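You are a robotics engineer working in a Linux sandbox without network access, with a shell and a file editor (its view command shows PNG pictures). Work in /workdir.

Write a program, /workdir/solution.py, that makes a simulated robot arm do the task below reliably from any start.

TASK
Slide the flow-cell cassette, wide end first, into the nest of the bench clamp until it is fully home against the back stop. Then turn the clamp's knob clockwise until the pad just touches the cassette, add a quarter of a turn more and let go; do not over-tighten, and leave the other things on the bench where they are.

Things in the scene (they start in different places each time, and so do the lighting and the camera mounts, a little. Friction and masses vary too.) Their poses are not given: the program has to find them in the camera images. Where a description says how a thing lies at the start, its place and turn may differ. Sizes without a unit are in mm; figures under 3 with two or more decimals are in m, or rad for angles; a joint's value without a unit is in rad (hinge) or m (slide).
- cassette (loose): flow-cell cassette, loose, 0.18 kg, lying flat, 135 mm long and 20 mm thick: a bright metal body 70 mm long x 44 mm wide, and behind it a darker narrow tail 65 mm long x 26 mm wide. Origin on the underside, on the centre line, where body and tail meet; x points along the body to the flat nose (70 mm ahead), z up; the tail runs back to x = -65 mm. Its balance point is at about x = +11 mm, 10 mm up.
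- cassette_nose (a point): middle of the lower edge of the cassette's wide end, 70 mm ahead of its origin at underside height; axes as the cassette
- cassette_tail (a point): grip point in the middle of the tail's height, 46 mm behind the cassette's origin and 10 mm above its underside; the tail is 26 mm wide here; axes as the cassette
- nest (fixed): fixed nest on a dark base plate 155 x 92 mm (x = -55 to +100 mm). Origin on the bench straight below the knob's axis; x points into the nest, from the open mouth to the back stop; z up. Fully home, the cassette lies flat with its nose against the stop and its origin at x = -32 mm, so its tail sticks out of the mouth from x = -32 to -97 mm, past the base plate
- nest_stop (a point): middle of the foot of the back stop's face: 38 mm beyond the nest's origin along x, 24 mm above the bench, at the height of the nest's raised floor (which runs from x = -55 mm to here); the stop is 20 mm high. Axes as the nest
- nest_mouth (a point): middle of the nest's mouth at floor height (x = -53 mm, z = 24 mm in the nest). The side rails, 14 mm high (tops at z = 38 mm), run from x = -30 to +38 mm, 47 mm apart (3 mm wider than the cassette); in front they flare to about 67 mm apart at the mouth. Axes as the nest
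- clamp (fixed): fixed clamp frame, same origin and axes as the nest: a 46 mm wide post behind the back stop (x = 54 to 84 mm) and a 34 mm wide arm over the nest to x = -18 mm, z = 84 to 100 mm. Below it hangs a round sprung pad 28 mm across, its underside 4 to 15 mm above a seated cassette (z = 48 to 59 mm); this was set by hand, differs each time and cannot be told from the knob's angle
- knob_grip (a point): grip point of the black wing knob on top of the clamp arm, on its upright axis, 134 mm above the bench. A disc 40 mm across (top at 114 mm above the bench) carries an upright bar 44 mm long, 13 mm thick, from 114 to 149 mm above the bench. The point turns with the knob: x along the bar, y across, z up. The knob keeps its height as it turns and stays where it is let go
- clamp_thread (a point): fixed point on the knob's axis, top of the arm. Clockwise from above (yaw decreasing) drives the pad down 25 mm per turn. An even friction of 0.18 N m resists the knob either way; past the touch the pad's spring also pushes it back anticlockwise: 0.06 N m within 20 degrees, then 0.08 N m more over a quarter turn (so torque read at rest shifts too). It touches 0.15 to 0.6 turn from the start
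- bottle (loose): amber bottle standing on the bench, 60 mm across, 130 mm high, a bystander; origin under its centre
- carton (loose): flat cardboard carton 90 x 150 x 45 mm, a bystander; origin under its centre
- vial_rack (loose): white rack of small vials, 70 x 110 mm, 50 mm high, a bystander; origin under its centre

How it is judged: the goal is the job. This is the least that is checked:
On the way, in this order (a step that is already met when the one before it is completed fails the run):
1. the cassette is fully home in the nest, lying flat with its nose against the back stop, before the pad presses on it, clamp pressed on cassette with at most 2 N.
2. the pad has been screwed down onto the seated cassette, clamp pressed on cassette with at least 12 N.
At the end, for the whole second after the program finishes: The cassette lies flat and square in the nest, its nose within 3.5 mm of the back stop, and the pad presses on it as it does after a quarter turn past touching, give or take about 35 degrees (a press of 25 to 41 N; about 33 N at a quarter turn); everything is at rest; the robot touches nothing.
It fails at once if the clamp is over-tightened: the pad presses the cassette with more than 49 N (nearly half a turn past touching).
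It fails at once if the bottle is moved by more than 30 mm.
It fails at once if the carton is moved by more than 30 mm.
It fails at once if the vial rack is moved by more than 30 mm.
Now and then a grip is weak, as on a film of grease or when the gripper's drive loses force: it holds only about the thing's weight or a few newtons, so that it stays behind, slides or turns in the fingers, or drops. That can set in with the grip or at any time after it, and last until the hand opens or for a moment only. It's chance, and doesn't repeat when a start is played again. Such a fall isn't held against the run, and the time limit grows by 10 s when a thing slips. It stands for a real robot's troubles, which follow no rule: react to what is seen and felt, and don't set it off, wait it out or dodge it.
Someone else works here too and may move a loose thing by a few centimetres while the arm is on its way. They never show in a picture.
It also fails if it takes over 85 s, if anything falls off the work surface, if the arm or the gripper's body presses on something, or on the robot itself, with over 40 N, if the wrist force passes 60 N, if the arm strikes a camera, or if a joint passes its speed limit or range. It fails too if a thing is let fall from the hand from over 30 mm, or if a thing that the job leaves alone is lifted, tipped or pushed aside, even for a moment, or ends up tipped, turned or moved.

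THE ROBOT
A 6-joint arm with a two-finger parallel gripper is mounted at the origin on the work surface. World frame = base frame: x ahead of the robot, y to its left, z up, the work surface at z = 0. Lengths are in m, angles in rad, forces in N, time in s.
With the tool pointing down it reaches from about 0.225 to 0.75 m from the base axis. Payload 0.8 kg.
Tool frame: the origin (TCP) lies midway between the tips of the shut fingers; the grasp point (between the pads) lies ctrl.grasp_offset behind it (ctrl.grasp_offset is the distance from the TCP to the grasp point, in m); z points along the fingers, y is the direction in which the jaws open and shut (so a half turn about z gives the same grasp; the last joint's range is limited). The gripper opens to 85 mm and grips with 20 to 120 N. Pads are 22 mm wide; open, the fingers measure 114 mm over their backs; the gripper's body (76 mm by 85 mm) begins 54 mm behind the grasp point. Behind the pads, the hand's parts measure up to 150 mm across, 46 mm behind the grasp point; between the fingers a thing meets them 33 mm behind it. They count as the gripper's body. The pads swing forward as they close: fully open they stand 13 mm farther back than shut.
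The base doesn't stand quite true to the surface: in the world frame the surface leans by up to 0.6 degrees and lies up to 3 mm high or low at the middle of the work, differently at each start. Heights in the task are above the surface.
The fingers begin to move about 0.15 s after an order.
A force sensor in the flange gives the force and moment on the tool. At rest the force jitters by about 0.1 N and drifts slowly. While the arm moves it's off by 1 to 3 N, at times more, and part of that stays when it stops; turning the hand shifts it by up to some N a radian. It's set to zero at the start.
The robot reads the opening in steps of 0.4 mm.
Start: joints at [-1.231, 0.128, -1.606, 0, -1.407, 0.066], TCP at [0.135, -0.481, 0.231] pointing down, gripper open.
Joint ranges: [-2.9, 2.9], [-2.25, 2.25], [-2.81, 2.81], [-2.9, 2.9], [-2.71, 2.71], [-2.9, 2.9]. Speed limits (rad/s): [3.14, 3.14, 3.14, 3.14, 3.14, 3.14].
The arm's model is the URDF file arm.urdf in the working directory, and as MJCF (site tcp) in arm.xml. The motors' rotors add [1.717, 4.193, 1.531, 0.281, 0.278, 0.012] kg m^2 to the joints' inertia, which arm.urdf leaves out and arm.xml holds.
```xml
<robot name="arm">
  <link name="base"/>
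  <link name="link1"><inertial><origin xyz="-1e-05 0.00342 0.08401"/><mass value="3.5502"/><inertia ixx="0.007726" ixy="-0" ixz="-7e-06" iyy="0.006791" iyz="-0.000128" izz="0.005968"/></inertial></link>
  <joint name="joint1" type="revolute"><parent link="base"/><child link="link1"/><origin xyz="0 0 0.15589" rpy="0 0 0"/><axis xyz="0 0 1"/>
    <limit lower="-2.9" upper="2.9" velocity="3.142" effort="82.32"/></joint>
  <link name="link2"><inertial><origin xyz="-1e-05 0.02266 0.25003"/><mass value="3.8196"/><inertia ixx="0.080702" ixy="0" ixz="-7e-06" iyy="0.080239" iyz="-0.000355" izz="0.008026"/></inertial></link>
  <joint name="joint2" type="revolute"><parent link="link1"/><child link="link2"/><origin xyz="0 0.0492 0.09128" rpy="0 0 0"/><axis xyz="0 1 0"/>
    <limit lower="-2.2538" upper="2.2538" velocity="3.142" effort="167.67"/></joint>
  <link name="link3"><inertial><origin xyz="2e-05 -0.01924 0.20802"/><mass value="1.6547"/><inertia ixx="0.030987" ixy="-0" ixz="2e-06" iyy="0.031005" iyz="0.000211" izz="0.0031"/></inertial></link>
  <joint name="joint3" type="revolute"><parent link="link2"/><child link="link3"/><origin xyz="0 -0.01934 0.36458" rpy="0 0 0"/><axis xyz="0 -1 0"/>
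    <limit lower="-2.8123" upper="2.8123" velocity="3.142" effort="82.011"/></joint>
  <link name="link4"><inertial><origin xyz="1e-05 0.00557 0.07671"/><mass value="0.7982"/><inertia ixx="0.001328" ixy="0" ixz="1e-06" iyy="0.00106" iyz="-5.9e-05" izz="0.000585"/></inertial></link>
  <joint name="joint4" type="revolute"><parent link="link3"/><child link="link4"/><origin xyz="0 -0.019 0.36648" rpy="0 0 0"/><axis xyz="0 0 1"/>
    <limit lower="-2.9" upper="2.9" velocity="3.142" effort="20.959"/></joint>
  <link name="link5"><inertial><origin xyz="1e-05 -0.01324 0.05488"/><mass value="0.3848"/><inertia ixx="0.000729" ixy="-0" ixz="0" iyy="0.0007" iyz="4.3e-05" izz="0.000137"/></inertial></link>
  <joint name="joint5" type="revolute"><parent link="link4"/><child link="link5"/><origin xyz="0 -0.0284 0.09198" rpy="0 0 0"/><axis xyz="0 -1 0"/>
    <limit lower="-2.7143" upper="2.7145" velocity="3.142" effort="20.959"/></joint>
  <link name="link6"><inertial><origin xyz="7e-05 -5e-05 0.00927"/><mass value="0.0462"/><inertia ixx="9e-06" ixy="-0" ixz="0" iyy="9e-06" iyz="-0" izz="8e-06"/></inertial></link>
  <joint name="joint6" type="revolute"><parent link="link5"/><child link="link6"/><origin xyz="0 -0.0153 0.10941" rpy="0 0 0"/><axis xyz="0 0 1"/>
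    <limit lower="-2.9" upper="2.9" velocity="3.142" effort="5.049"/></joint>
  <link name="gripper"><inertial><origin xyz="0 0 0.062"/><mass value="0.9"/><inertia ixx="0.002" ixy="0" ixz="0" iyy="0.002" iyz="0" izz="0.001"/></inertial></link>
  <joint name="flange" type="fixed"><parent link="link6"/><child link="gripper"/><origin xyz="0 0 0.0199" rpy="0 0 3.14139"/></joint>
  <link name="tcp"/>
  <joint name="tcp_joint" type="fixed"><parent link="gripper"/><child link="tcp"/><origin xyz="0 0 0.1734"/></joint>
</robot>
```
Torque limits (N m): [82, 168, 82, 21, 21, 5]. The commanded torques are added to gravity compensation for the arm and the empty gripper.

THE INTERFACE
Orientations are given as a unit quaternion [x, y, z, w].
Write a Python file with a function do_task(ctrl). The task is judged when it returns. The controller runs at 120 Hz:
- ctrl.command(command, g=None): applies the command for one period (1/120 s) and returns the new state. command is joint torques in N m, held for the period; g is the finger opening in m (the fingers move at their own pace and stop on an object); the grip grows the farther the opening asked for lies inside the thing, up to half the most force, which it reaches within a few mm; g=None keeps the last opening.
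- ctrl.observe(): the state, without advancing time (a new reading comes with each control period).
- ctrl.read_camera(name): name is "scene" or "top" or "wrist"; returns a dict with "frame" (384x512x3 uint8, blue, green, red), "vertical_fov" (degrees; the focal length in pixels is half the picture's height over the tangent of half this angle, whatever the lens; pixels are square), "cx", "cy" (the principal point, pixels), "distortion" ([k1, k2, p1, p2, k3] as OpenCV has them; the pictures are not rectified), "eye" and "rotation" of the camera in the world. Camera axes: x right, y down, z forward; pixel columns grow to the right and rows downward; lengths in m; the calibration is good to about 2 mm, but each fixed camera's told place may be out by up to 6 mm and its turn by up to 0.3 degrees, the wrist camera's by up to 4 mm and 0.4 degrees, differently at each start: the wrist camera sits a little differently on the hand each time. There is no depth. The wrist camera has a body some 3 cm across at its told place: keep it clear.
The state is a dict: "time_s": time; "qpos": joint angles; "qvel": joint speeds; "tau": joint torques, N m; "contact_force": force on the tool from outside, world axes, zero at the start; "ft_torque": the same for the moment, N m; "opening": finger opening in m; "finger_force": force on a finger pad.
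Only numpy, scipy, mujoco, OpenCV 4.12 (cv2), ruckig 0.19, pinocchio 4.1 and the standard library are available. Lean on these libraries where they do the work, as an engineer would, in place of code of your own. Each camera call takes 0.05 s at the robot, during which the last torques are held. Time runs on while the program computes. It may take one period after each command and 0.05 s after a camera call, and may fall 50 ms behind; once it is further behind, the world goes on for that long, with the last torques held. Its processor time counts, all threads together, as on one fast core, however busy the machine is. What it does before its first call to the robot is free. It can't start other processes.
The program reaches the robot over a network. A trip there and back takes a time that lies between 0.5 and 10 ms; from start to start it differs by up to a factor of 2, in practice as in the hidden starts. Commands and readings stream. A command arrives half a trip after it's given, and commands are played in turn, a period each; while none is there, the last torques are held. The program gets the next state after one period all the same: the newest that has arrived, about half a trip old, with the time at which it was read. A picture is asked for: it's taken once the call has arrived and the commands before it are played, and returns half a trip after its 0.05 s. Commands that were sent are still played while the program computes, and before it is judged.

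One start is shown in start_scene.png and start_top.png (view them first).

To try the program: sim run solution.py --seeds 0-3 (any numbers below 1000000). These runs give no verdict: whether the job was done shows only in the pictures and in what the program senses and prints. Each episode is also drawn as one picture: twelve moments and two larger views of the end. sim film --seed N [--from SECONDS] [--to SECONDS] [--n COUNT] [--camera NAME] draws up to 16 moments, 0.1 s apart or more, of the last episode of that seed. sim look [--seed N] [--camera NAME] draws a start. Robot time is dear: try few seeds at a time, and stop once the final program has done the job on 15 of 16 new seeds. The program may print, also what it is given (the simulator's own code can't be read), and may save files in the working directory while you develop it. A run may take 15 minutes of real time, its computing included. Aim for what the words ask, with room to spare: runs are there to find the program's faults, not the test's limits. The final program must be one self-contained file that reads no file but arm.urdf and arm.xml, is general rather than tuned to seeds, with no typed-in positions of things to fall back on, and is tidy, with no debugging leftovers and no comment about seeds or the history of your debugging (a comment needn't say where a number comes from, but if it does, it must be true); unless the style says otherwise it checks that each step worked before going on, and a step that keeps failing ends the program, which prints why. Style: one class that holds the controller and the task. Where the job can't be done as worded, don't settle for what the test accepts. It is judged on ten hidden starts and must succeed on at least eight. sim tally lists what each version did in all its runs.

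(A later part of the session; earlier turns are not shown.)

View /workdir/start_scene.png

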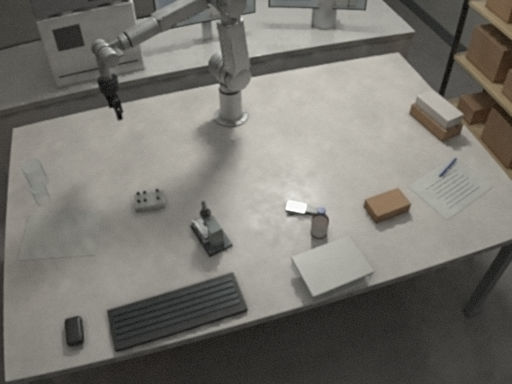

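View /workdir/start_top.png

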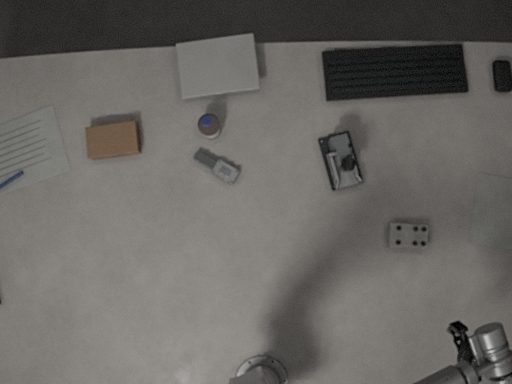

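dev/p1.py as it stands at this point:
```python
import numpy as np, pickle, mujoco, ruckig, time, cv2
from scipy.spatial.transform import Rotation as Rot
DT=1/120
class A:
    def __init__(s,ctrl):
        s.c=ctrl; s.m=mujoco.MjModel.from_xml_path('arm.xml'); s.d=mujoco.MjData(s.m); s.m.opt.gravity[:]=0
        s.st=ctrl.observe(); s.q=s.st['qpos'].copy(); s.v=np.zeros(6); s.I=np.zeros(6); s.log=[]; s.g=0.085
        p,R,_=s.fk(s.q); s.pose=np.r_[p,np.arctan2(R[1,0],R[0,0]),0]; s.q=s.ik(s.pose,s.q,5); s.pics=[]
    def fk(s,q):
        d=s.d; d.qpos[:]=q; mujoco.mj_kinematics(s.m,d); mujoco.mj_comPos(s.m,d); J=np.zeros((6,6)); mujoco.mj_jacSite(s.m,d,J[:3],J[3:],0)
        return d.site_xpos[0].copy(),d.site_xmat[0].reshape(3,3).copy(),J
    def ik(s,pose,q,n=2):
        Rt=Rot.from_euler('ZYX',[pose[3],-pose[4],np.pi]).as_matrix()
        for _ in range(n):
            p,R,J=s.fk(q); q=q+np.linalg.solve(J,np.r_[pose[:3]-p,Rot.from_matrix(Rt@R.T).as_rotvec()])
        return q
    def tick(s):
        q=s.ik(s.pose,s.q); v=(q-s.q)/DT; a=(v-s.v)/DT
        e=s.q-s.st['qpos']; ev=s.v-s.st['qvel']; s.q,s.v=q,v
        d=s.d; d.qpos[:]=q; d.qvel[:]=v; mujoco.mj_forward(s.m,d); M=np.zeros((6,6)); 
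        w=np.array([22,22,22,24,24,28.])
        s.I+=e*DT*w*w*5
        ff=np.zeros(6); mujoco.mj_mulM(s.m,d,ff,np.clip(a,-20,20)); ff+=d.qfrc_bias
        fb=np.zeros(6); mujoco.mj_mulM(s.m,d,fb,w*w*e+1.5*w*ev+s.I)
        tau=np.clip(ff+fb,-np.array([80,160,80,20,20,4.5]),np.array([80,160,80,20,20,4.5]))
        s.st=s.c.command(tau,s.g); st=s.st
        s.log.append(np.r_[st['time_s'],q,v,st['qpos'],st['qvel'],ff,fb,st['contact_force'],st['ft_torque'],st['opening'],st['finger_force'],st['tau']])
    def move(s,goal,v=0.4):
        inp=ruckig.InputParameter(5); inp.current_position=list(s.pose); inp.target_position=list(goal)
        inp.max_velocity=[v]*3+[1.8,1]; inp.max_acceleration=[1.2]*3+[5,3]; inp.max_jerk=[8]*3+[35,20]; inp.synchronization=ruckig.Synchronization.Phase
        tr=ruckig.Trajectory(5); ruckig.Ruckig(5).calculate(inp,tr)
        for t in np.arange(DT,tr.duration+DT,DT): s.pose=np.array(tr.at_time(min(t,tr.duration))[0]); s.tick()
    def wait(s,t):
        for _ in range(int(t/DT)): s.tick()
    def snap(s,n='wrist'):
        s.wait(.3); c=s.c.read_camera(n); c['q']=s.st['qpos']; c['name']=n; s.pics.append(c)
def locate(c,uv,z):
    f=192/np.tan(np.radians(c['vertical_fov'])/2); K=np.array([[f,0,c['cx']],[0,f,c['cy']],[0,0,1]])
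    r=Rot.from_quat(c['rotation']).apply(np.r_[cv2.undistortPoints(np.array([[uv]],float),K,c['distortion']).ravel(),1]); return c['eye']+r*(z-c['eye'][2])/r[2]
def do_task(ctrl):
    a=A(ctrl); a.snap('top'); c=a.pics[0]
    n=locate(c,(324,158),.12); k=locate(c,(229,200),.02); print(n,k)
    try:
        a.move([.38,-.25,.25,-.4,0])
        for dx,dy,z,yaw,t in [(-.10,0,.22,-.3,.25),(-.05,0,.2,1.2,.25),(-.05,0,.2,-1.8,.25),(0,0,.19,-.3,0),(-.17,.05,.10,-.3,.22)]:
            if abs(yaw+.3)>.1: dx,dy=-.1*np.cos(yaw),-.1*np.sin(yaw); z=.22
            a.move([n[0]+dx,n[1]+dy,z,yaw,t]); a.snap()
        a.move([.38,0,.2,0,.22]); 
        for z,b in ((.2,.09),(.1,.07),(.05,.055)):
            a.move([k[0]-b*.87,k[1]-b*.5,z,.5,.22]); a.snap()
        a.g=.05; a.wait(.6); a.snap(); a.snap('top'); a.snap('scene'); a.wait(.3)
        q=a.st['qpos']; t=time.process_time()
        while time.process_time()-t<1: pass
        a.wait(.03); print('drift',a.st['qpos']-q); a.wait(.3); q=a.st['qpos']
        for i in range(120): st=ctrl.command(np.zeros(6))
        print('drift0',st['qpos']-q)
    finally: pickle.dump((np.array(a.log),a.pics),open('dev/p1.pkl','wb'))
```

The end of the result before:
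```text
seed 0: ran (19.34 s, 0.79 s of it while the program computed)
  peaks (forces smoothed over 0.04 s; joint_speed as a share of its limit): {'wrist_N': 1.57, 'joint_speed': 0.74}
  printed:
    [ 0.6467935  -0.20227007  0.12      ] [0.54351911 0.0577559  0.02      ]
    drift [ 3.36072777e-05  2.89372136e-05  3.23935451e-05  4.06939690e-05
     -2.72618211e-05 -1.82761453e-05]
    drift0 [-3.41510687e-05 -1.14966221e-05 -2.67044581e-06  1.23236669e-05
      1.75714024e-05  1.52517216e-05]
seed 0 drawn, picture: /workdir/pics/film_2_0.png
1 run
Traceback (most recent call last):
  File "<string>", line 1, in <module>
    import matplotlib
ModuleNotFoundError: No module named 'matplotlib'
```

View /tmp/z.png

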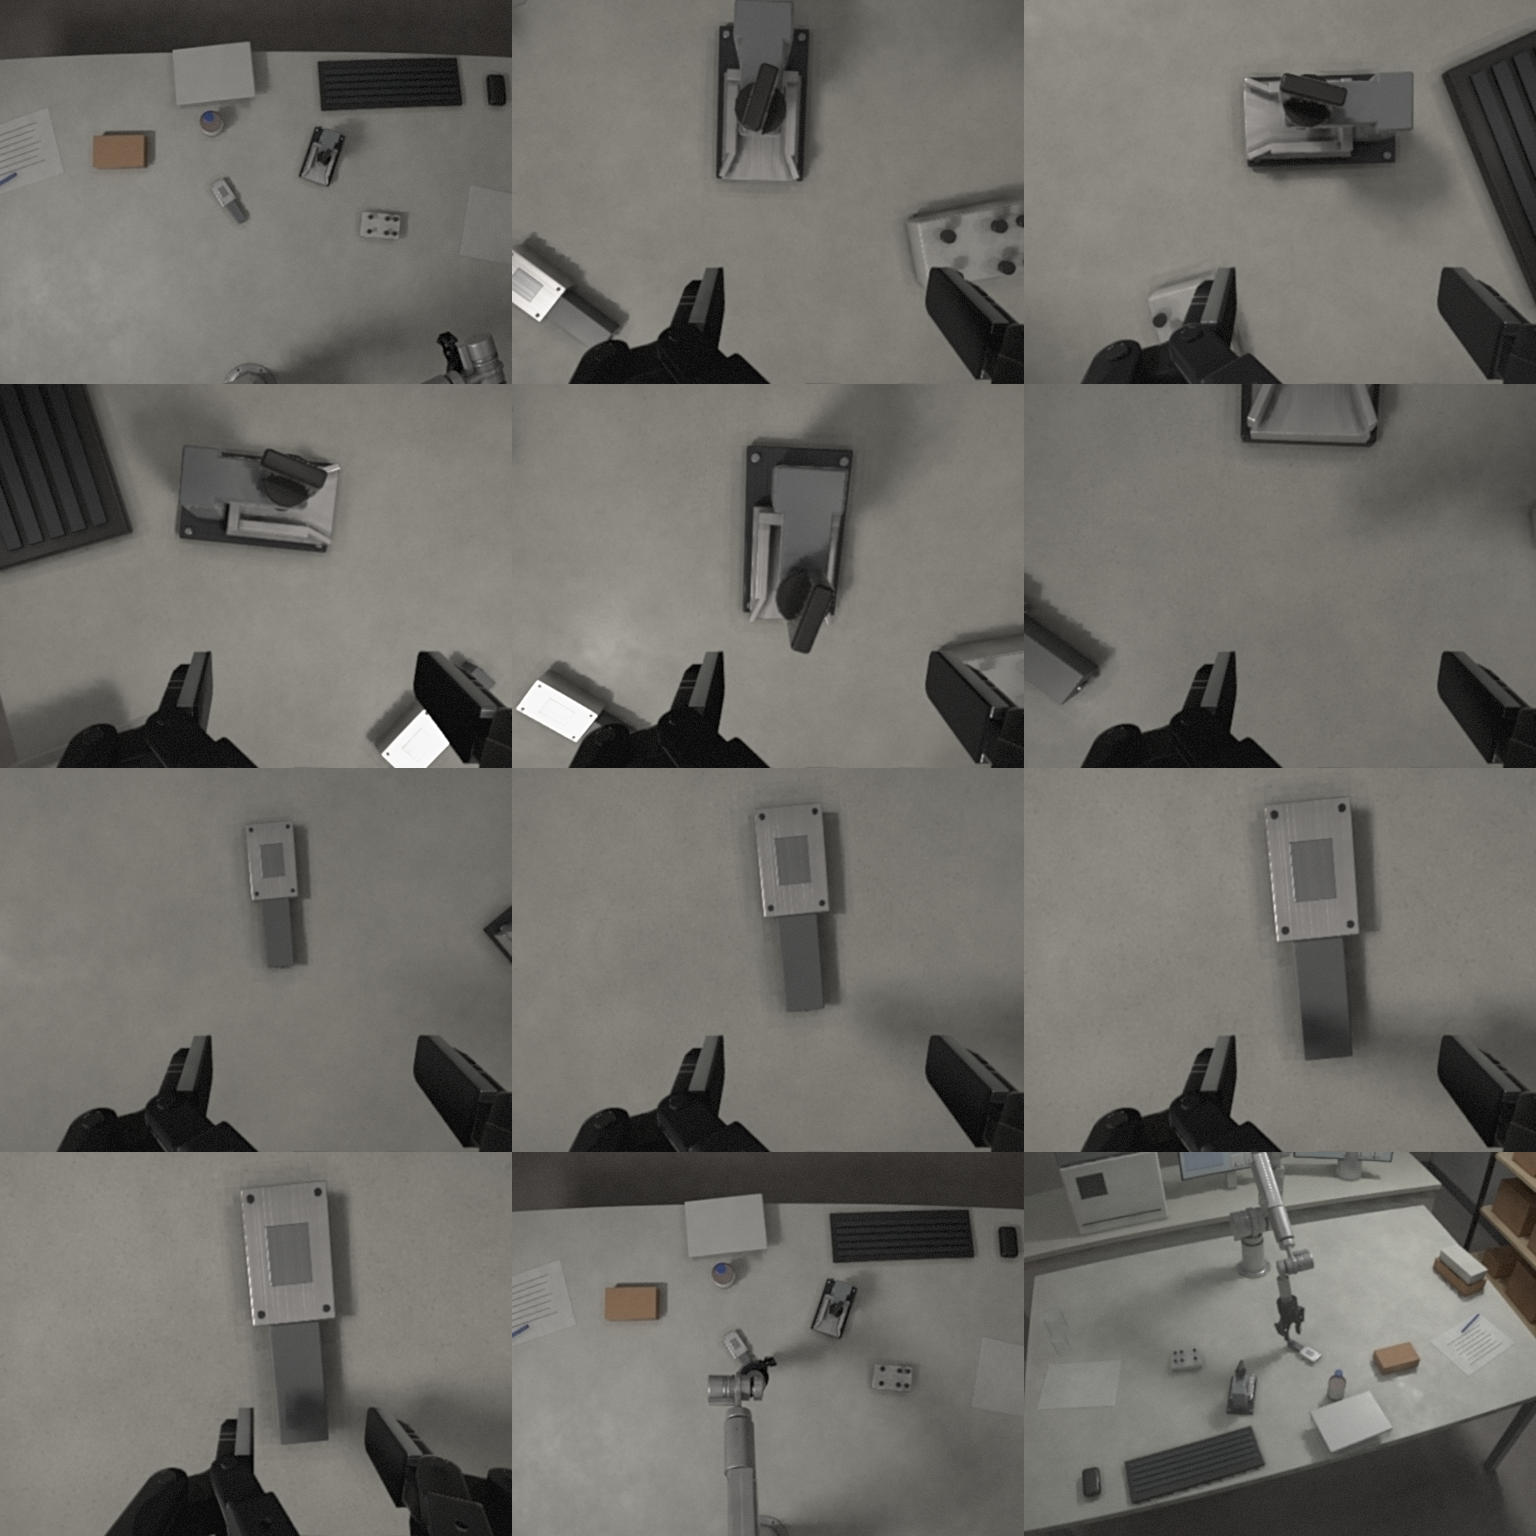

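```bash
cd /workdir; cat > dev/plot.py <<'E'
import cv2,numpy as np
def plot(rows,path='/tmp/p.png',W=1400,H=200):
    out=[]
    cols=[(200,0,0),(0,150,0),(0,0,220),(160,160,0),(180,0,180),(0,140,220)]
    for name,x,Y in rows:
        Y=np.asarray(Y).reshape(len(x),-1); im=np.full((H,W,3),255,np.uint8); lo,hi=Y.min(),Y.max()+1e-9; x0,x1=x.min(),x.max()
        for v in np.linspace(lo,hi,5):
            y=int(H-18-(v-lo)/(hi-lo)*(H-30)); cv2.line(im,(60,y),(W,y),(225,)*3); cv2.putText(im,'%.3g'%v,(0,y+4),0,.4,(0,0,0))
        for v in np.linspace(x0,x1,11): cv2.putText(im,'%.2f'%v,(int(45+(v-x0)/(x1-x0)*(W-80)),H-3),0,.4,(0,0,0))
        for j in range(Y.shape[1]):
            cv2.polylines(im,[np.c_[60+(x-x0)/(x1-x0)*(W-80),H-18-(Y[:,j]-lo)/(hi-lo)*(H-30)].astype(np.int32)],False,cols[j%6],1)
        cv2.putText(im,name,(70,12),0,.5,(0,0,0)); out.append(im)
    cv2.imwrite(path,np.vstack(out))
E
python -c "
import sys;sys.path.insert(0,'dev')
from plot import *
import pickle
L,P=pickle.load(open('dev/p1.pkl','rb'))
t=L[:,0];q=L[:,1:7];v=L[:,7:13];qm=L[:,13:19];fb=L[:,31:37]
plot([('e',t,q-qm),('v',t,v),('fb123',t,fb[:,:3]),('fb456',t,fb[:,3:]),('F',t,L[:,37:40]),('T',t,L[:,40:43])])
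ff=L[:,25:31]
for j in range(6):
  k=abs(v[:,j])>.05
  A=np.c_[np.sign(v[k,j]),v[k,j],ff[k,j],np.ones(k.sum())]
  if k.sum():print(j,k.sum(),np.linalg.lstsq(A,fb[k,j],rcond=None)[0])
r=lambda i:cv2.resize(i,None,fx=3.5,fy=3.5,interpolation=cv2.INTER_CUBIC)
g=lambda i:(255*(i/255)**.6).astype(np.uint8)
cv2.imwrite('/tmp/z.png',g(np.vstack([np.hstack([r(P[1]['frame'][:220,150:370]),r(P[4]['frame'][55:275,180:400])]),np.hstack([r(P[2]['frame'][50:200,190:410]),r(P[3]['frame'][40:190,150:370])])])))
"
```

View /tmp/p.png

View /tmp/z.png

```text
0 832 [1.23738947 0.59277371 0.00233913 0.00687129]
1 1049 [ 2.58638255  1.03863695  0.01792861 -0.07141145]
2 982 [ 1.3444382   0.73105552  0.01726542 -0.00733819]
3 438 [ 0.35332011  0.09293007  0.0576028  -0.00762952]
4 960 [0.35861522 0.1345935  0.03784676 0.0046404 ]
5 899 [ 0.06032346  0.10451954 -0.03311814 -0.00092191]
```

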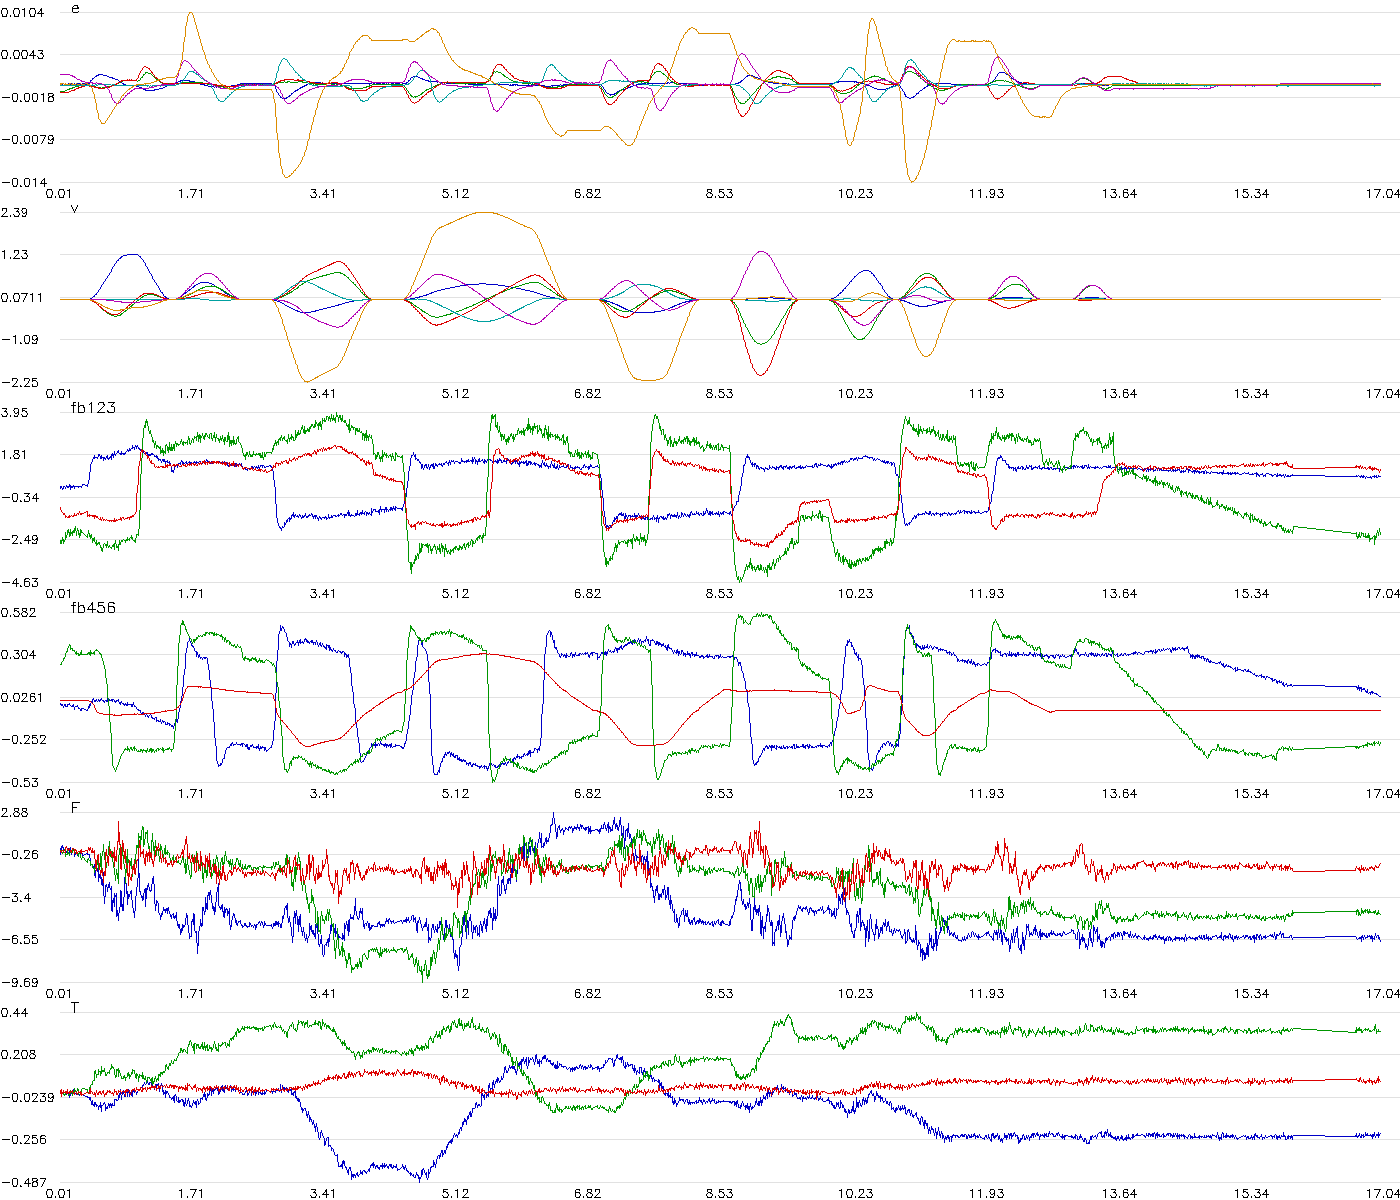

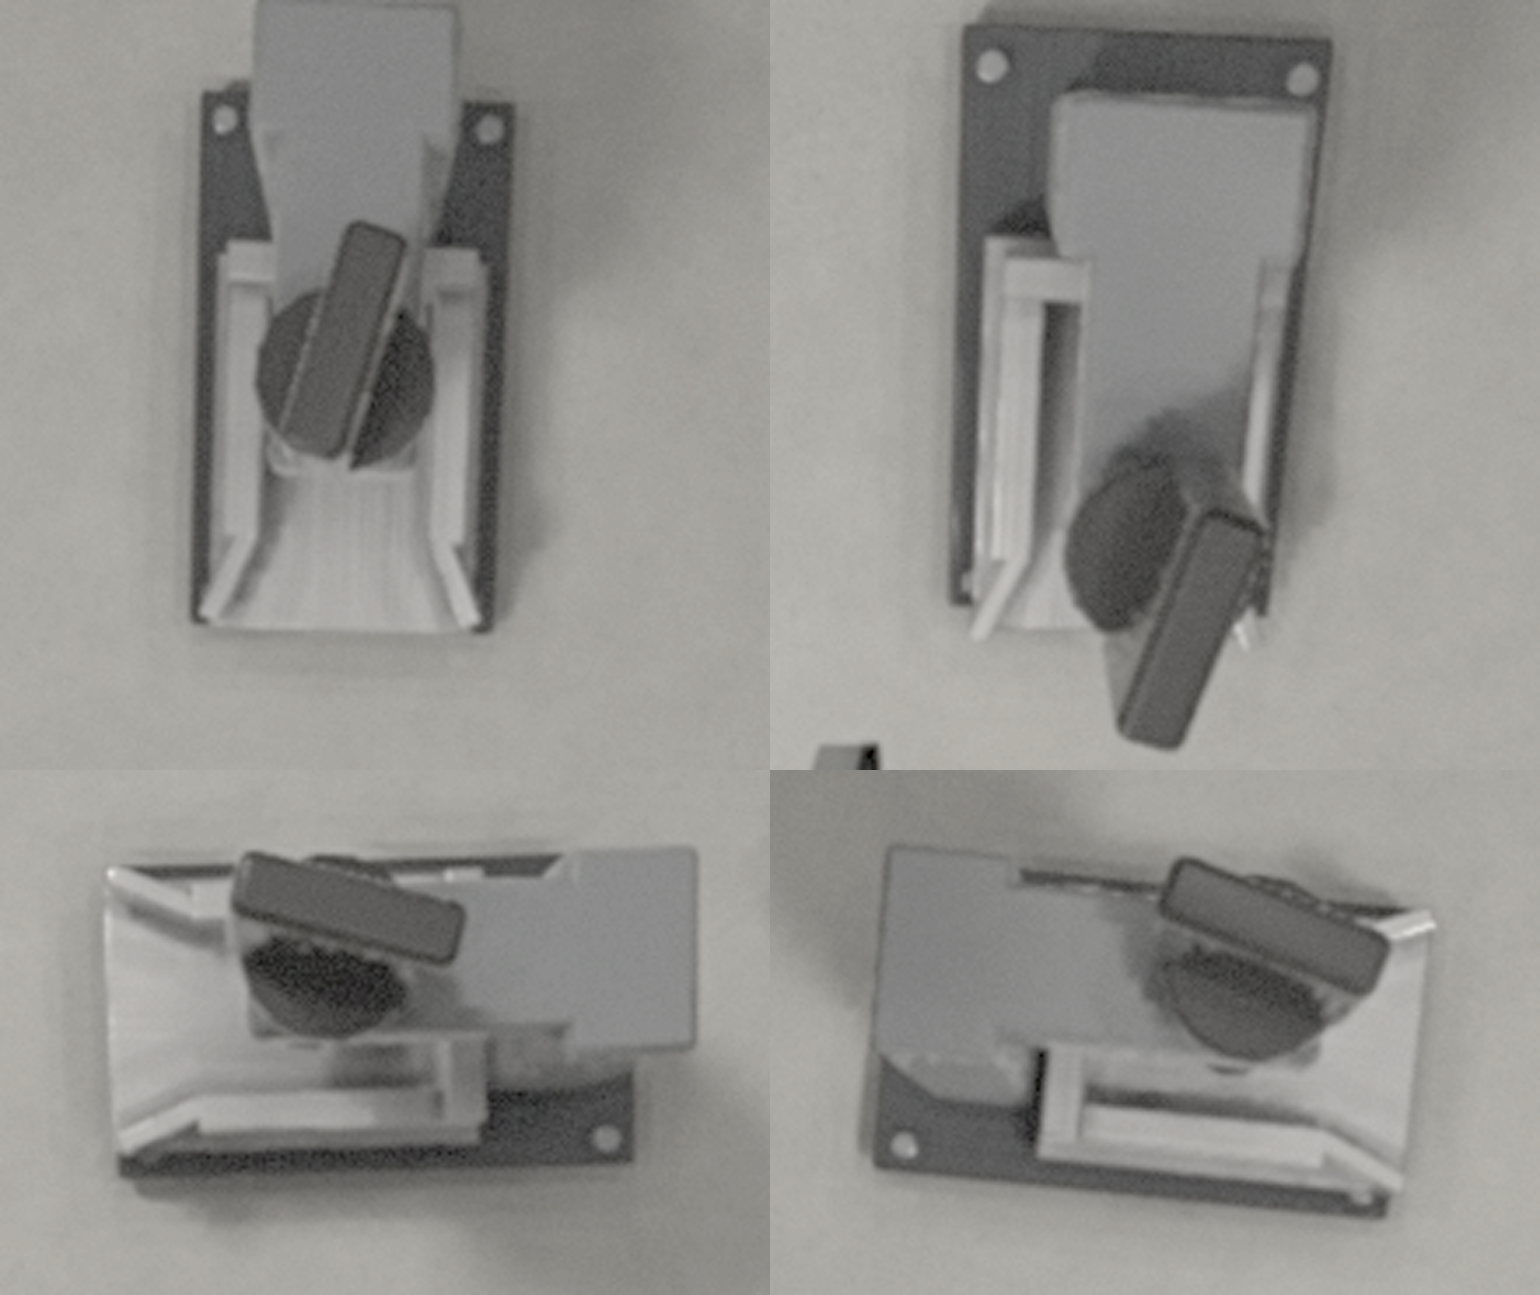

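```bash
cd /workdir; cat > dev/vis.py <<'E'
import cv2
import numpy as np
from scipy.optimize import least_squares
from scipy.spatial.transform import Rotation

MM = 1e-3


# ---------------------------------------------------------------- shapes
# An object's pose is [x, y, z, yaw, pitch, roll]. An edge model has one row per edge point:
# position (3), outward normal (2), polarity (+1 brighter outside, -1 darker outside, 0 either).

def edge(start, end, z, polarity, step=3.0):
    """Straight edge given in mm; its outside lies to the right of start -> end."""
    start, span = np.array(start, float), np.subtract(end, start)
    length = np.linalg.norm(span)
    count = max(1, round(length / step))
    normal = np.array([span[1], -span[0]]) / length
    return np.array([[*(start + span * (i + 0.5) / count) * MM, z * MM, *normal, polarity]
                     for i in range(count)])


def ring(x, y, z, radius, polarity, count=8):
    """Circular edge given in mm."""
    angles = np.arange(count) * 2 * np.pi / count
    return np.array([[(x + radius * c) * MM, (y + radius * s) * MM, z * MM, c, s, polarity]
                     for c, s in zip(np.cos(angles), np.sin(angles))])


def mirrored(*edges):
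    """The edges together with their mirror images across the centre line."""
    half = np.vstack(edges)
    return np.vstack([half, half * [1, -1, 1, 1, -1, 1]])


def rectangle(length, width, z, polarity, step=3.0):
    a, b = length / 2, width / 2
    return mirrored(edge((-a, 0), (-a, -b), z, polarity, step), edge((-a, -b), (a, -b), z, polarity, step),
                    edge((a, -b), (a, 0), z, polarity, step))


def cassette_outline(step):
    return mirrored(edge((-65, 0), (-65, -12), 20, 1, step), edge((-63, -13), (-3, -13), 20, 1, step),
                    edge((0, 0), (0, -12), 20, -1, step), edge((0, -14), (0, -21), 20, 0, step),
                    edge((2, -22), (68, -22), 20, 0, step), edge((70, -20), (70, 0), 20, 0, step))


PLATE_HEIGHT = 8
CASSETTE_COARSE = cassette_outline(8)
CASSETTE_FINE = np.vstack([cassette_outline(3), mirrored(ring(6, 16.5, 20, 2.2, 1), ring(64, 16.5, 20, 2.2, 1))])
NEST_COARSE = mirrored(edge((-53, -46), (98, -46), PLATE_HEIGHT, 1, 10),
                       edge((100, -44), (100, 0), PLATE_HEIGHT, 1, 8),
                       edge((-30, -36), (45, -36), PLATE_HEIGHT, -1, 12))
NEST_FINE = np.vstack([
    mirrored(edge((-50, -46), (97, -46), PLATE_HEIGHT, 1, 5), edge((100, -44), (100, 0), PLATE_HEIGHT, 1),
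             edge((57, -23), (81, -23), 100, 0), edge((84, -20), (84, 0), 100, 0),
             ring(90, 36, PLATE_HEIGHT + 2, 4.5, -1)),
    ring(0, 0, 114, 20, 1, 40)])
BAR = rectangle(44, 13, 149, 0, 1.5)
RACK = rectangle(110, 70, 40, 0, 10)
# Boxes of the clamp that hide edges (low corner, high corner): rails, post, arm, knob.
CLAMP_BOXES = MM * np.array([[[-55, -37, 0], [48, 37, 38]], [[54, -23, 0], [84, 23, 99]],
                             [[-18, -17, 84], [84, 17, 99]], [[-13, -13, 100], [13, 13, 149]]])


def wrap(angle):
    return (angle + np.pi) % (2 * np.pi) - np.pi


def heading(yaw):
    return np.array([np.cos(yaw), np.sin(yaw), 0.0])


def rotation(pose):
    return Rotation.from_euler("ZYX", pose[3:6]).as_matrix()


def to_world(pose, points):
    return np.asarray(points) @ rotation(pose).T + pose[:3]


def to_local(pose, points):
    return (np.asarray(points) - pose[:3]) @ rotation(pose)


# ---------------------------------------------------------------- vision

def make_view(shot, free_rows=None):
    """A camera reading with its intrinsics; only the first `free_rows` rows are used for edges."""
    frame = shot["frame"]
    focal = frame.shape[0] / 2 / np.tan(np.radians(shot["vertical_fov"]) / 2)
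    return {"frame": frame, "rows": free_rows or frame.shape[0],
            "grey": cv2.GaussianBlur(frame.astype(np.float32).mean(axis=2), (0, 0), 0.7),
            "K": np.array([[focal, 0, shot["cx"]], [0, focal, shot["cy"]], [0, 0, 1]]),
            "distortion": np.asarray(shot["distortion"], float), "eye": np.asarray(shot["eye"], float),
            "R": Rotation.from_quat(shot["rotation"]).as_matrix()}


def remounted(view, mount):
    """The view with a correction (shift and turn, in camera axes) applied to its told pose."""
    return {**view, "eye": view["eye"] + view["R"] @ mount[:3],
            "R": view["R"] @ Rotation.from_rotvec(mount[3:]).as_matrix()}


def project(view, points):
    local = (points - view["eye"]) @ view["R"]
    x, y = local[..., 0] / local[..., 2], local[..., 1] / local[..., 2]
    k1, k2, p1, p2, k3 = view["distortion"]
    r2 = x * x + y * y
    radial = 1 + r2 * (k1 + r2 * (k2 + r2 * k3))
    bent = np.stack([x * radial + 2 * p1 * x * y + p2 * (r2 + 2 * x * x),
                     y * radial + 2 * p2 * x * y + p1 * (r2 + 2 * y * y)], axis=-1)
    return bent * view["K"][0, 0] + view["K"][:2, 2]


def in_picture(view, pixels, margin=2):
    limit = np.array([view["grey"].shape[1], view["rows"]]) - 1 - margin
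    return np.all((pixels > margin) & (pixels < limit), axis=-1)


def sample(image, pixels):
    return cv2.remap(image, pixels.astype(np.float32), None, cv2.INTER_LINEAR, borderMode=cv2.BORDER_REPLICATE)


def plane_grid(low, high, z, cell):
    """World points of a level grid, with x along the columns and y along the rows."""
    x, y = np.meshgrid(np.arange(low[0], high[0], cell), np.arange(low[1], high[1], cell))
    return np.dstack([x, y, np.full_like(x, z)])


def match(view, model, grid, yaws, allowed=None, contrast=0.03):
    """Best place and yaw of an edge model on a level grid: (x, y, yaw, score up to 1)."""
    cell = grid[0, 1, 0] - grid[0, 0, 0]
    pixels = project(view, grid)
    image = np.log(sample(view["grey"], pixels) + 10)
    seen = in_picture(view, pixels)
    gx, gy = (cv2.Sobel(image, cv2.CV_32F, *order, scale=1 / (8 * contrast)) * seen for order in ((1, 0), (0, 1)))
    pad = int(np.hypot(model[:, 0], model[:, 1]).max() / cell) + 2
    rows, cols = image.shape
    best = (0.0, 0.0, 0.0, -1.0)
    for yaw in yaws:
        c, s = float(np.cos(yaw)), float(np.sin(yaw))
        responses = []
        for nx, ny in ((c, s), (-s, c)):
            u, v = np.meshgrid(np.arange(-3, 4), np.arange(-3, 4))
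            along_edge = np.exp(-(u * nx + v * ny) ** 2 / 0.5 - (v * nx - u * ny) ** 2 / 12)
            slope = cv2.filter2D(gx * nx + gy * ny, -1, along_edge / along_edge.sum())
            signed = np.pad(slope / (1 + np.abs(slope)), pad)
            responses.append({1: signed, -1: -signed, 0: np.abs(signed)})
        total = np.zeros_like(image)
        shifts = np.rint(model[:, :2] @ [[c, s], [-s, c]] / cell).astype(int) + pad
        for (i, j), (nx, ny, polarity) in zip(shifts, model[:, 3:]):
            total += responses[int(abs(ny) > 0.5)][round((nx + ny) * polarity)][j:j + rows, i:i + cols]
        if allowed is not None:
            total *= allowed
        j, i = np.unravel_index(total.argmax(), total.shape)
        if total[j, i] / len(model) > best[3]:
            best = (*grid[j, i, :2], yaw, total[j, i] / len(model))
    return best


def hidden(eye, points, boxes):
    """Which points lie behind one of the boxes, seen from the eye (all in one frame)."""
    with np.errstate(divide="ignore", invalid="ignore"):
        crossing = (boxes[:, :, None] - points) / (eye - points)
    enter, leave = crossing.min(axis=1).max(axis=2), crossing.max(axis=1).min(axis=2)
    return np.any((enter < leave) & (leave > 0), axis=0)


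def edge_slopes(view, model, pose, reach):
    """Per edge point: its pixel, its normal in the picture and the slope of brightness across it."""
    tangent = np.c_[-model[:, 4], model[:, 3], np.zeros(len(model))]
    pixels = project(view, to_world(pose, model[:, :3]))
    along = project(view, to_world(pose, model[:, :3] + MM * tangent)) - pixels
    normal = np.c_[-along[:, 1], along[:, 0]] / np.linalg.norm(along, axis=1)[:, None]
    steps = np.arange(-reach - 1, reach + 1.1, 0.5)
    profile = sample(view["grey"], pixels[:, None] + steps[:, None] * normal[:, None])
    slope = (profile[:, 2:] - profile[:, :-2]) / (profile.mean(axis=1, keepdims=True) + 10)
    polarity = model[:, 5:]
    return pixels, normal, np.where(polarity == 0, np.abs(slope), slope * polarity)


def edge_targets(view, model, pose, reach):
    """Finds the model's edges within `reach` pixels: (points, normals, pixels found, number looked for)."""
    pixels, normal, slope = edge_slopes(view, model, pose, reach)
    offsets = np.arange(-reach, reach + 0.1, 0.5)
    left, middle, right = slope[:, :-2], slope[:, 1:-1], slope[:, 2:]
    peaks = np.where((middle >= left) & (middle > right), middle, 0)
    pick = np.arange(len(model)), (peaks * np.exp(-(offsets / reach) ** 2)).argmax(axis=1)
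    shift = offsets[pick[1]] + 0.25 * (left - right)[pick] / np.minimum((left - 2 * middle + right)[pick], -1e-9)
    visible = in_picture(view, pixels)
    found = visible & (peaks[pick] > 0.02)
    return model[found, :3], normal[found], (pixels + shift[:, None] * normal)[found], visible.sum()


def fit_edges(views, models, pose, spread, mount, mount_spread=1e-9, reaches=(6, 4, 2.5)):
    """Fits an object's pose, and optionally the camera mount, to edges in one or more views.

    The spreads say how far each value may stray from its given start.
    Returns the pose, the mount and the share of the visible edge points that agree."""
    start = np.r_[pose, mount]
    scale = np.r_[spread, np.broadcast_to(mount_spread, 6)]
    free = np.flatnonzero(scale > 1e-8)
    basis = np.diag(scale)[:, free]

    def misses(x, targets):
        value = start + basis @ x
        return np.concatenate([((project(remounted(view, value[6:]), to_world(value[:6], points)) - found) * normal)
                               .sum(axis=1) for view, (points, normal, found, _) in zip(views, targets)])

    def residuals(x, targets, width):
        miss = misses(x, targets)
        return np.r_[np.sign(miss) * width * np.sqrt(np.log1p((miss / width) ** 2)), x]

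    x = np.zeros(len(free))
    for reach in reaches:
        value = start + basis @ x
        targets = [edge_targets(remounted(view, value[6:]), model, value[:6], reach)
                   for view, model in zip(views, models)]
        x = least_squares(residuals, x, args=(targets, reach / 4), max_nfev=12, ftol=1e-4).x
    value = start + basis @ x
    agreeing = np.sum(np.abs(misses(x, targets)) < 1.2)
    return value[:6], value[6:], agreeing / max(sum(t[3] for t in targets), 20)


def nest_edges(view, nest):
    """The nest's edges that the view can see; a plate side that faces the camera ends at the bench."""
    eye = to_local(nest, view["eye"])
    model = NEST_FINE.copy()
    facing = ((eye[:2] - model[:, :2]) * model[:, 3:5]).sum(axis=1) > 0
    model[facing & np.isclose(model[:, 2], PLATE_HEIGHT * MM), 2] = 0
    return model[~hidden(eye, model[:, :3], CLAMP_BOXES)]


def bar_yaw(views, nest):
    """Yaw of the knob's bar, modulo half a turn."""
    yaws = np.radians(np.arange(0, 180, 2))
    scores = [sum(np.tanh(edge_slopes(view, BAR, np.r_[nest[:3], yaw, 0, 0], 1.5)[2].max(axis=1) / 0.1).mean()
                  for view in views) for yaw in yaws]
    return yaws[np.argmax(scores)], np.max(scores)/len(views), np.median(scores)/len(views)
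E
cat > dev/t1.py <<'E'
import sys,pickle,time;sys.path.insert(0,'dev')
from vis import *
np.set_printoptions(precision=4,suppress=True)
L,P=pickle.load(open('dev/p1.pkl','rb'))
top=make_view(P[0]); W=[make_view(p,255) for p in P[1:10]]
yaws=np.radians(np.arange(0,360,5))
t=time.time();g=plane_grid((.2,-.55),(.82,.55),.008,.003); n=match(top,NEST_COARSE,g,yaws,contrast=.08);print(n,time.time()-t)
g[...,2]=.02; c=match(top,CASSETTE_COARSE,g,yaws,np.hypot(g[...,0]-n[0],g[...,1]-n[1])>.1);print(c)
m=match(W[1],NEST_COARSE,plane_grid(np.array(n[:2])-.15,np.array(n[:2])+.15,.008,.002),n[2]+np.radians(np.arange(-8,9,2)),contrast=.08);print(m)
nest=np.array([m[0],m[1],0,m[2],0,0]); vs=W[:4]
t=time.time()
nest,mount,q=fit_edges(vs,[nest_edges(v,nest) for v in vs],nest,[.02,.02,.005,.1,.005,.005],np.zeros(6),[.002]*3+[.004]*3,(10,6,4,2.5));print(nest,mount,q,time.time()-t)
W=[remounted(v,mount) for v in W]
b=bar_yaw(W[:4],nest);print(b)
def draw(v,model,pose,im=None,S=4):
    if im is None: im=cv2.resize((255*(v['frame']/255)**.6).astype(np.uint8),None,fx=S,fy=S,interpolation=cv2.INTER_CUBIC)
    for p in project(v,to_world(pose,model[:,:3])): cv2.circle(im,tuple(np.rint((p+.5)*S-.5).astype(int)),1,(0,0,255),-1)
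    return im
ims=[]
for v in W[:4]:
    im=draw(v,BAR,np.r_[nest[:3],b[0],0,0],draw(v,nest_edges(v,nest),nest)); c0=(project(v,to_world(nest,[.03,0,.05]))*4).astype(int); y=max(0,c0[1]-400); ims.append(im[y:y+800,c0[0]-400:c0[0]+400])
cv2.imwrite('/tmp/z.png',np.vstack([np.hstack(ims[:2]),np.hstack(ims[2:])]))
for v in W[5:]:
    m=match(v,CASSETTE_COARSE,plane_grid(np.array(c[:2])-.13,np.array(c[:2])+.13,nest[2]+.02,.002),c[2]+np.radians(np.arange(-20,21,3)))
    k,_,q=fit_edges([v],[CASSETTE_FINE],np.array([m[0],m[1],nest[2],m[2],0,0]),[.02,.02,.005,.1,.005,.005],np.zeros(6));print(np.array(m),k,q)
g=plane_grid((-.08,-.04),(.08,.04),.02,.0001); im=sample(v['frame'],project(v,to_world(k,g)))
for p in CASSETTE_FINE: cv2.circle(im,(int(p[0]*1e4+800),int(p[1]*1e4+400)),2,(0,0,255),-1)
cv2.imwrite('/tmp/p.png',im)
E
python dev/t1.py
```

View /tmp/z.png

View /tmp/p.png

```text
(np.float64(0.6500000000000004), np.float64(-0.20199999999999974), np.float64(5.934119456780721), np.float32(0.6908816)) 0.1705327033996582
(np.float64(0.7520000000000004), np.float64(-0.21399999999999975), np.float64(5.410520681182422), np.float32(0.61225337))
(np.float64(0.6640000000000005), np.float64(-0.20999999999999963), np.float64(5.934119456780721), np.float32(0.52326244))
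[ 0.6627 -0.2087  0.004   5.944   0.0024  0.0008] [-0.0022 -0.002  -0.0019 -0.0011  0.0019  0.003 ] 0.5089463220675944 0.1062777042388916
(np.float64(2.897246558310587), np.float64(0.5442005485001776), np.float64(0.43361257404727327))
[ 0.63   -0.102   5.3756  0.0628] [ 0.6264 -0.1048  0.004   5.3843  0.      0.    ] 0.010309278350515464
[ 0.622  -0.344   5.0615  0.    ] [ 0.622  -0.344   0.004   5.0615  0.      0.    ] 0.0
[ 0.622  -0.344   5.0615  0.    ] [ 0.622  -0.344   0.004   5.0615  0.      0.    ] 0.0
[ 0.622  -0.344   5.0615  0.    ] [ 0.622  -0.344   0.004   5.0615  0.      0.    ] 0.0
```

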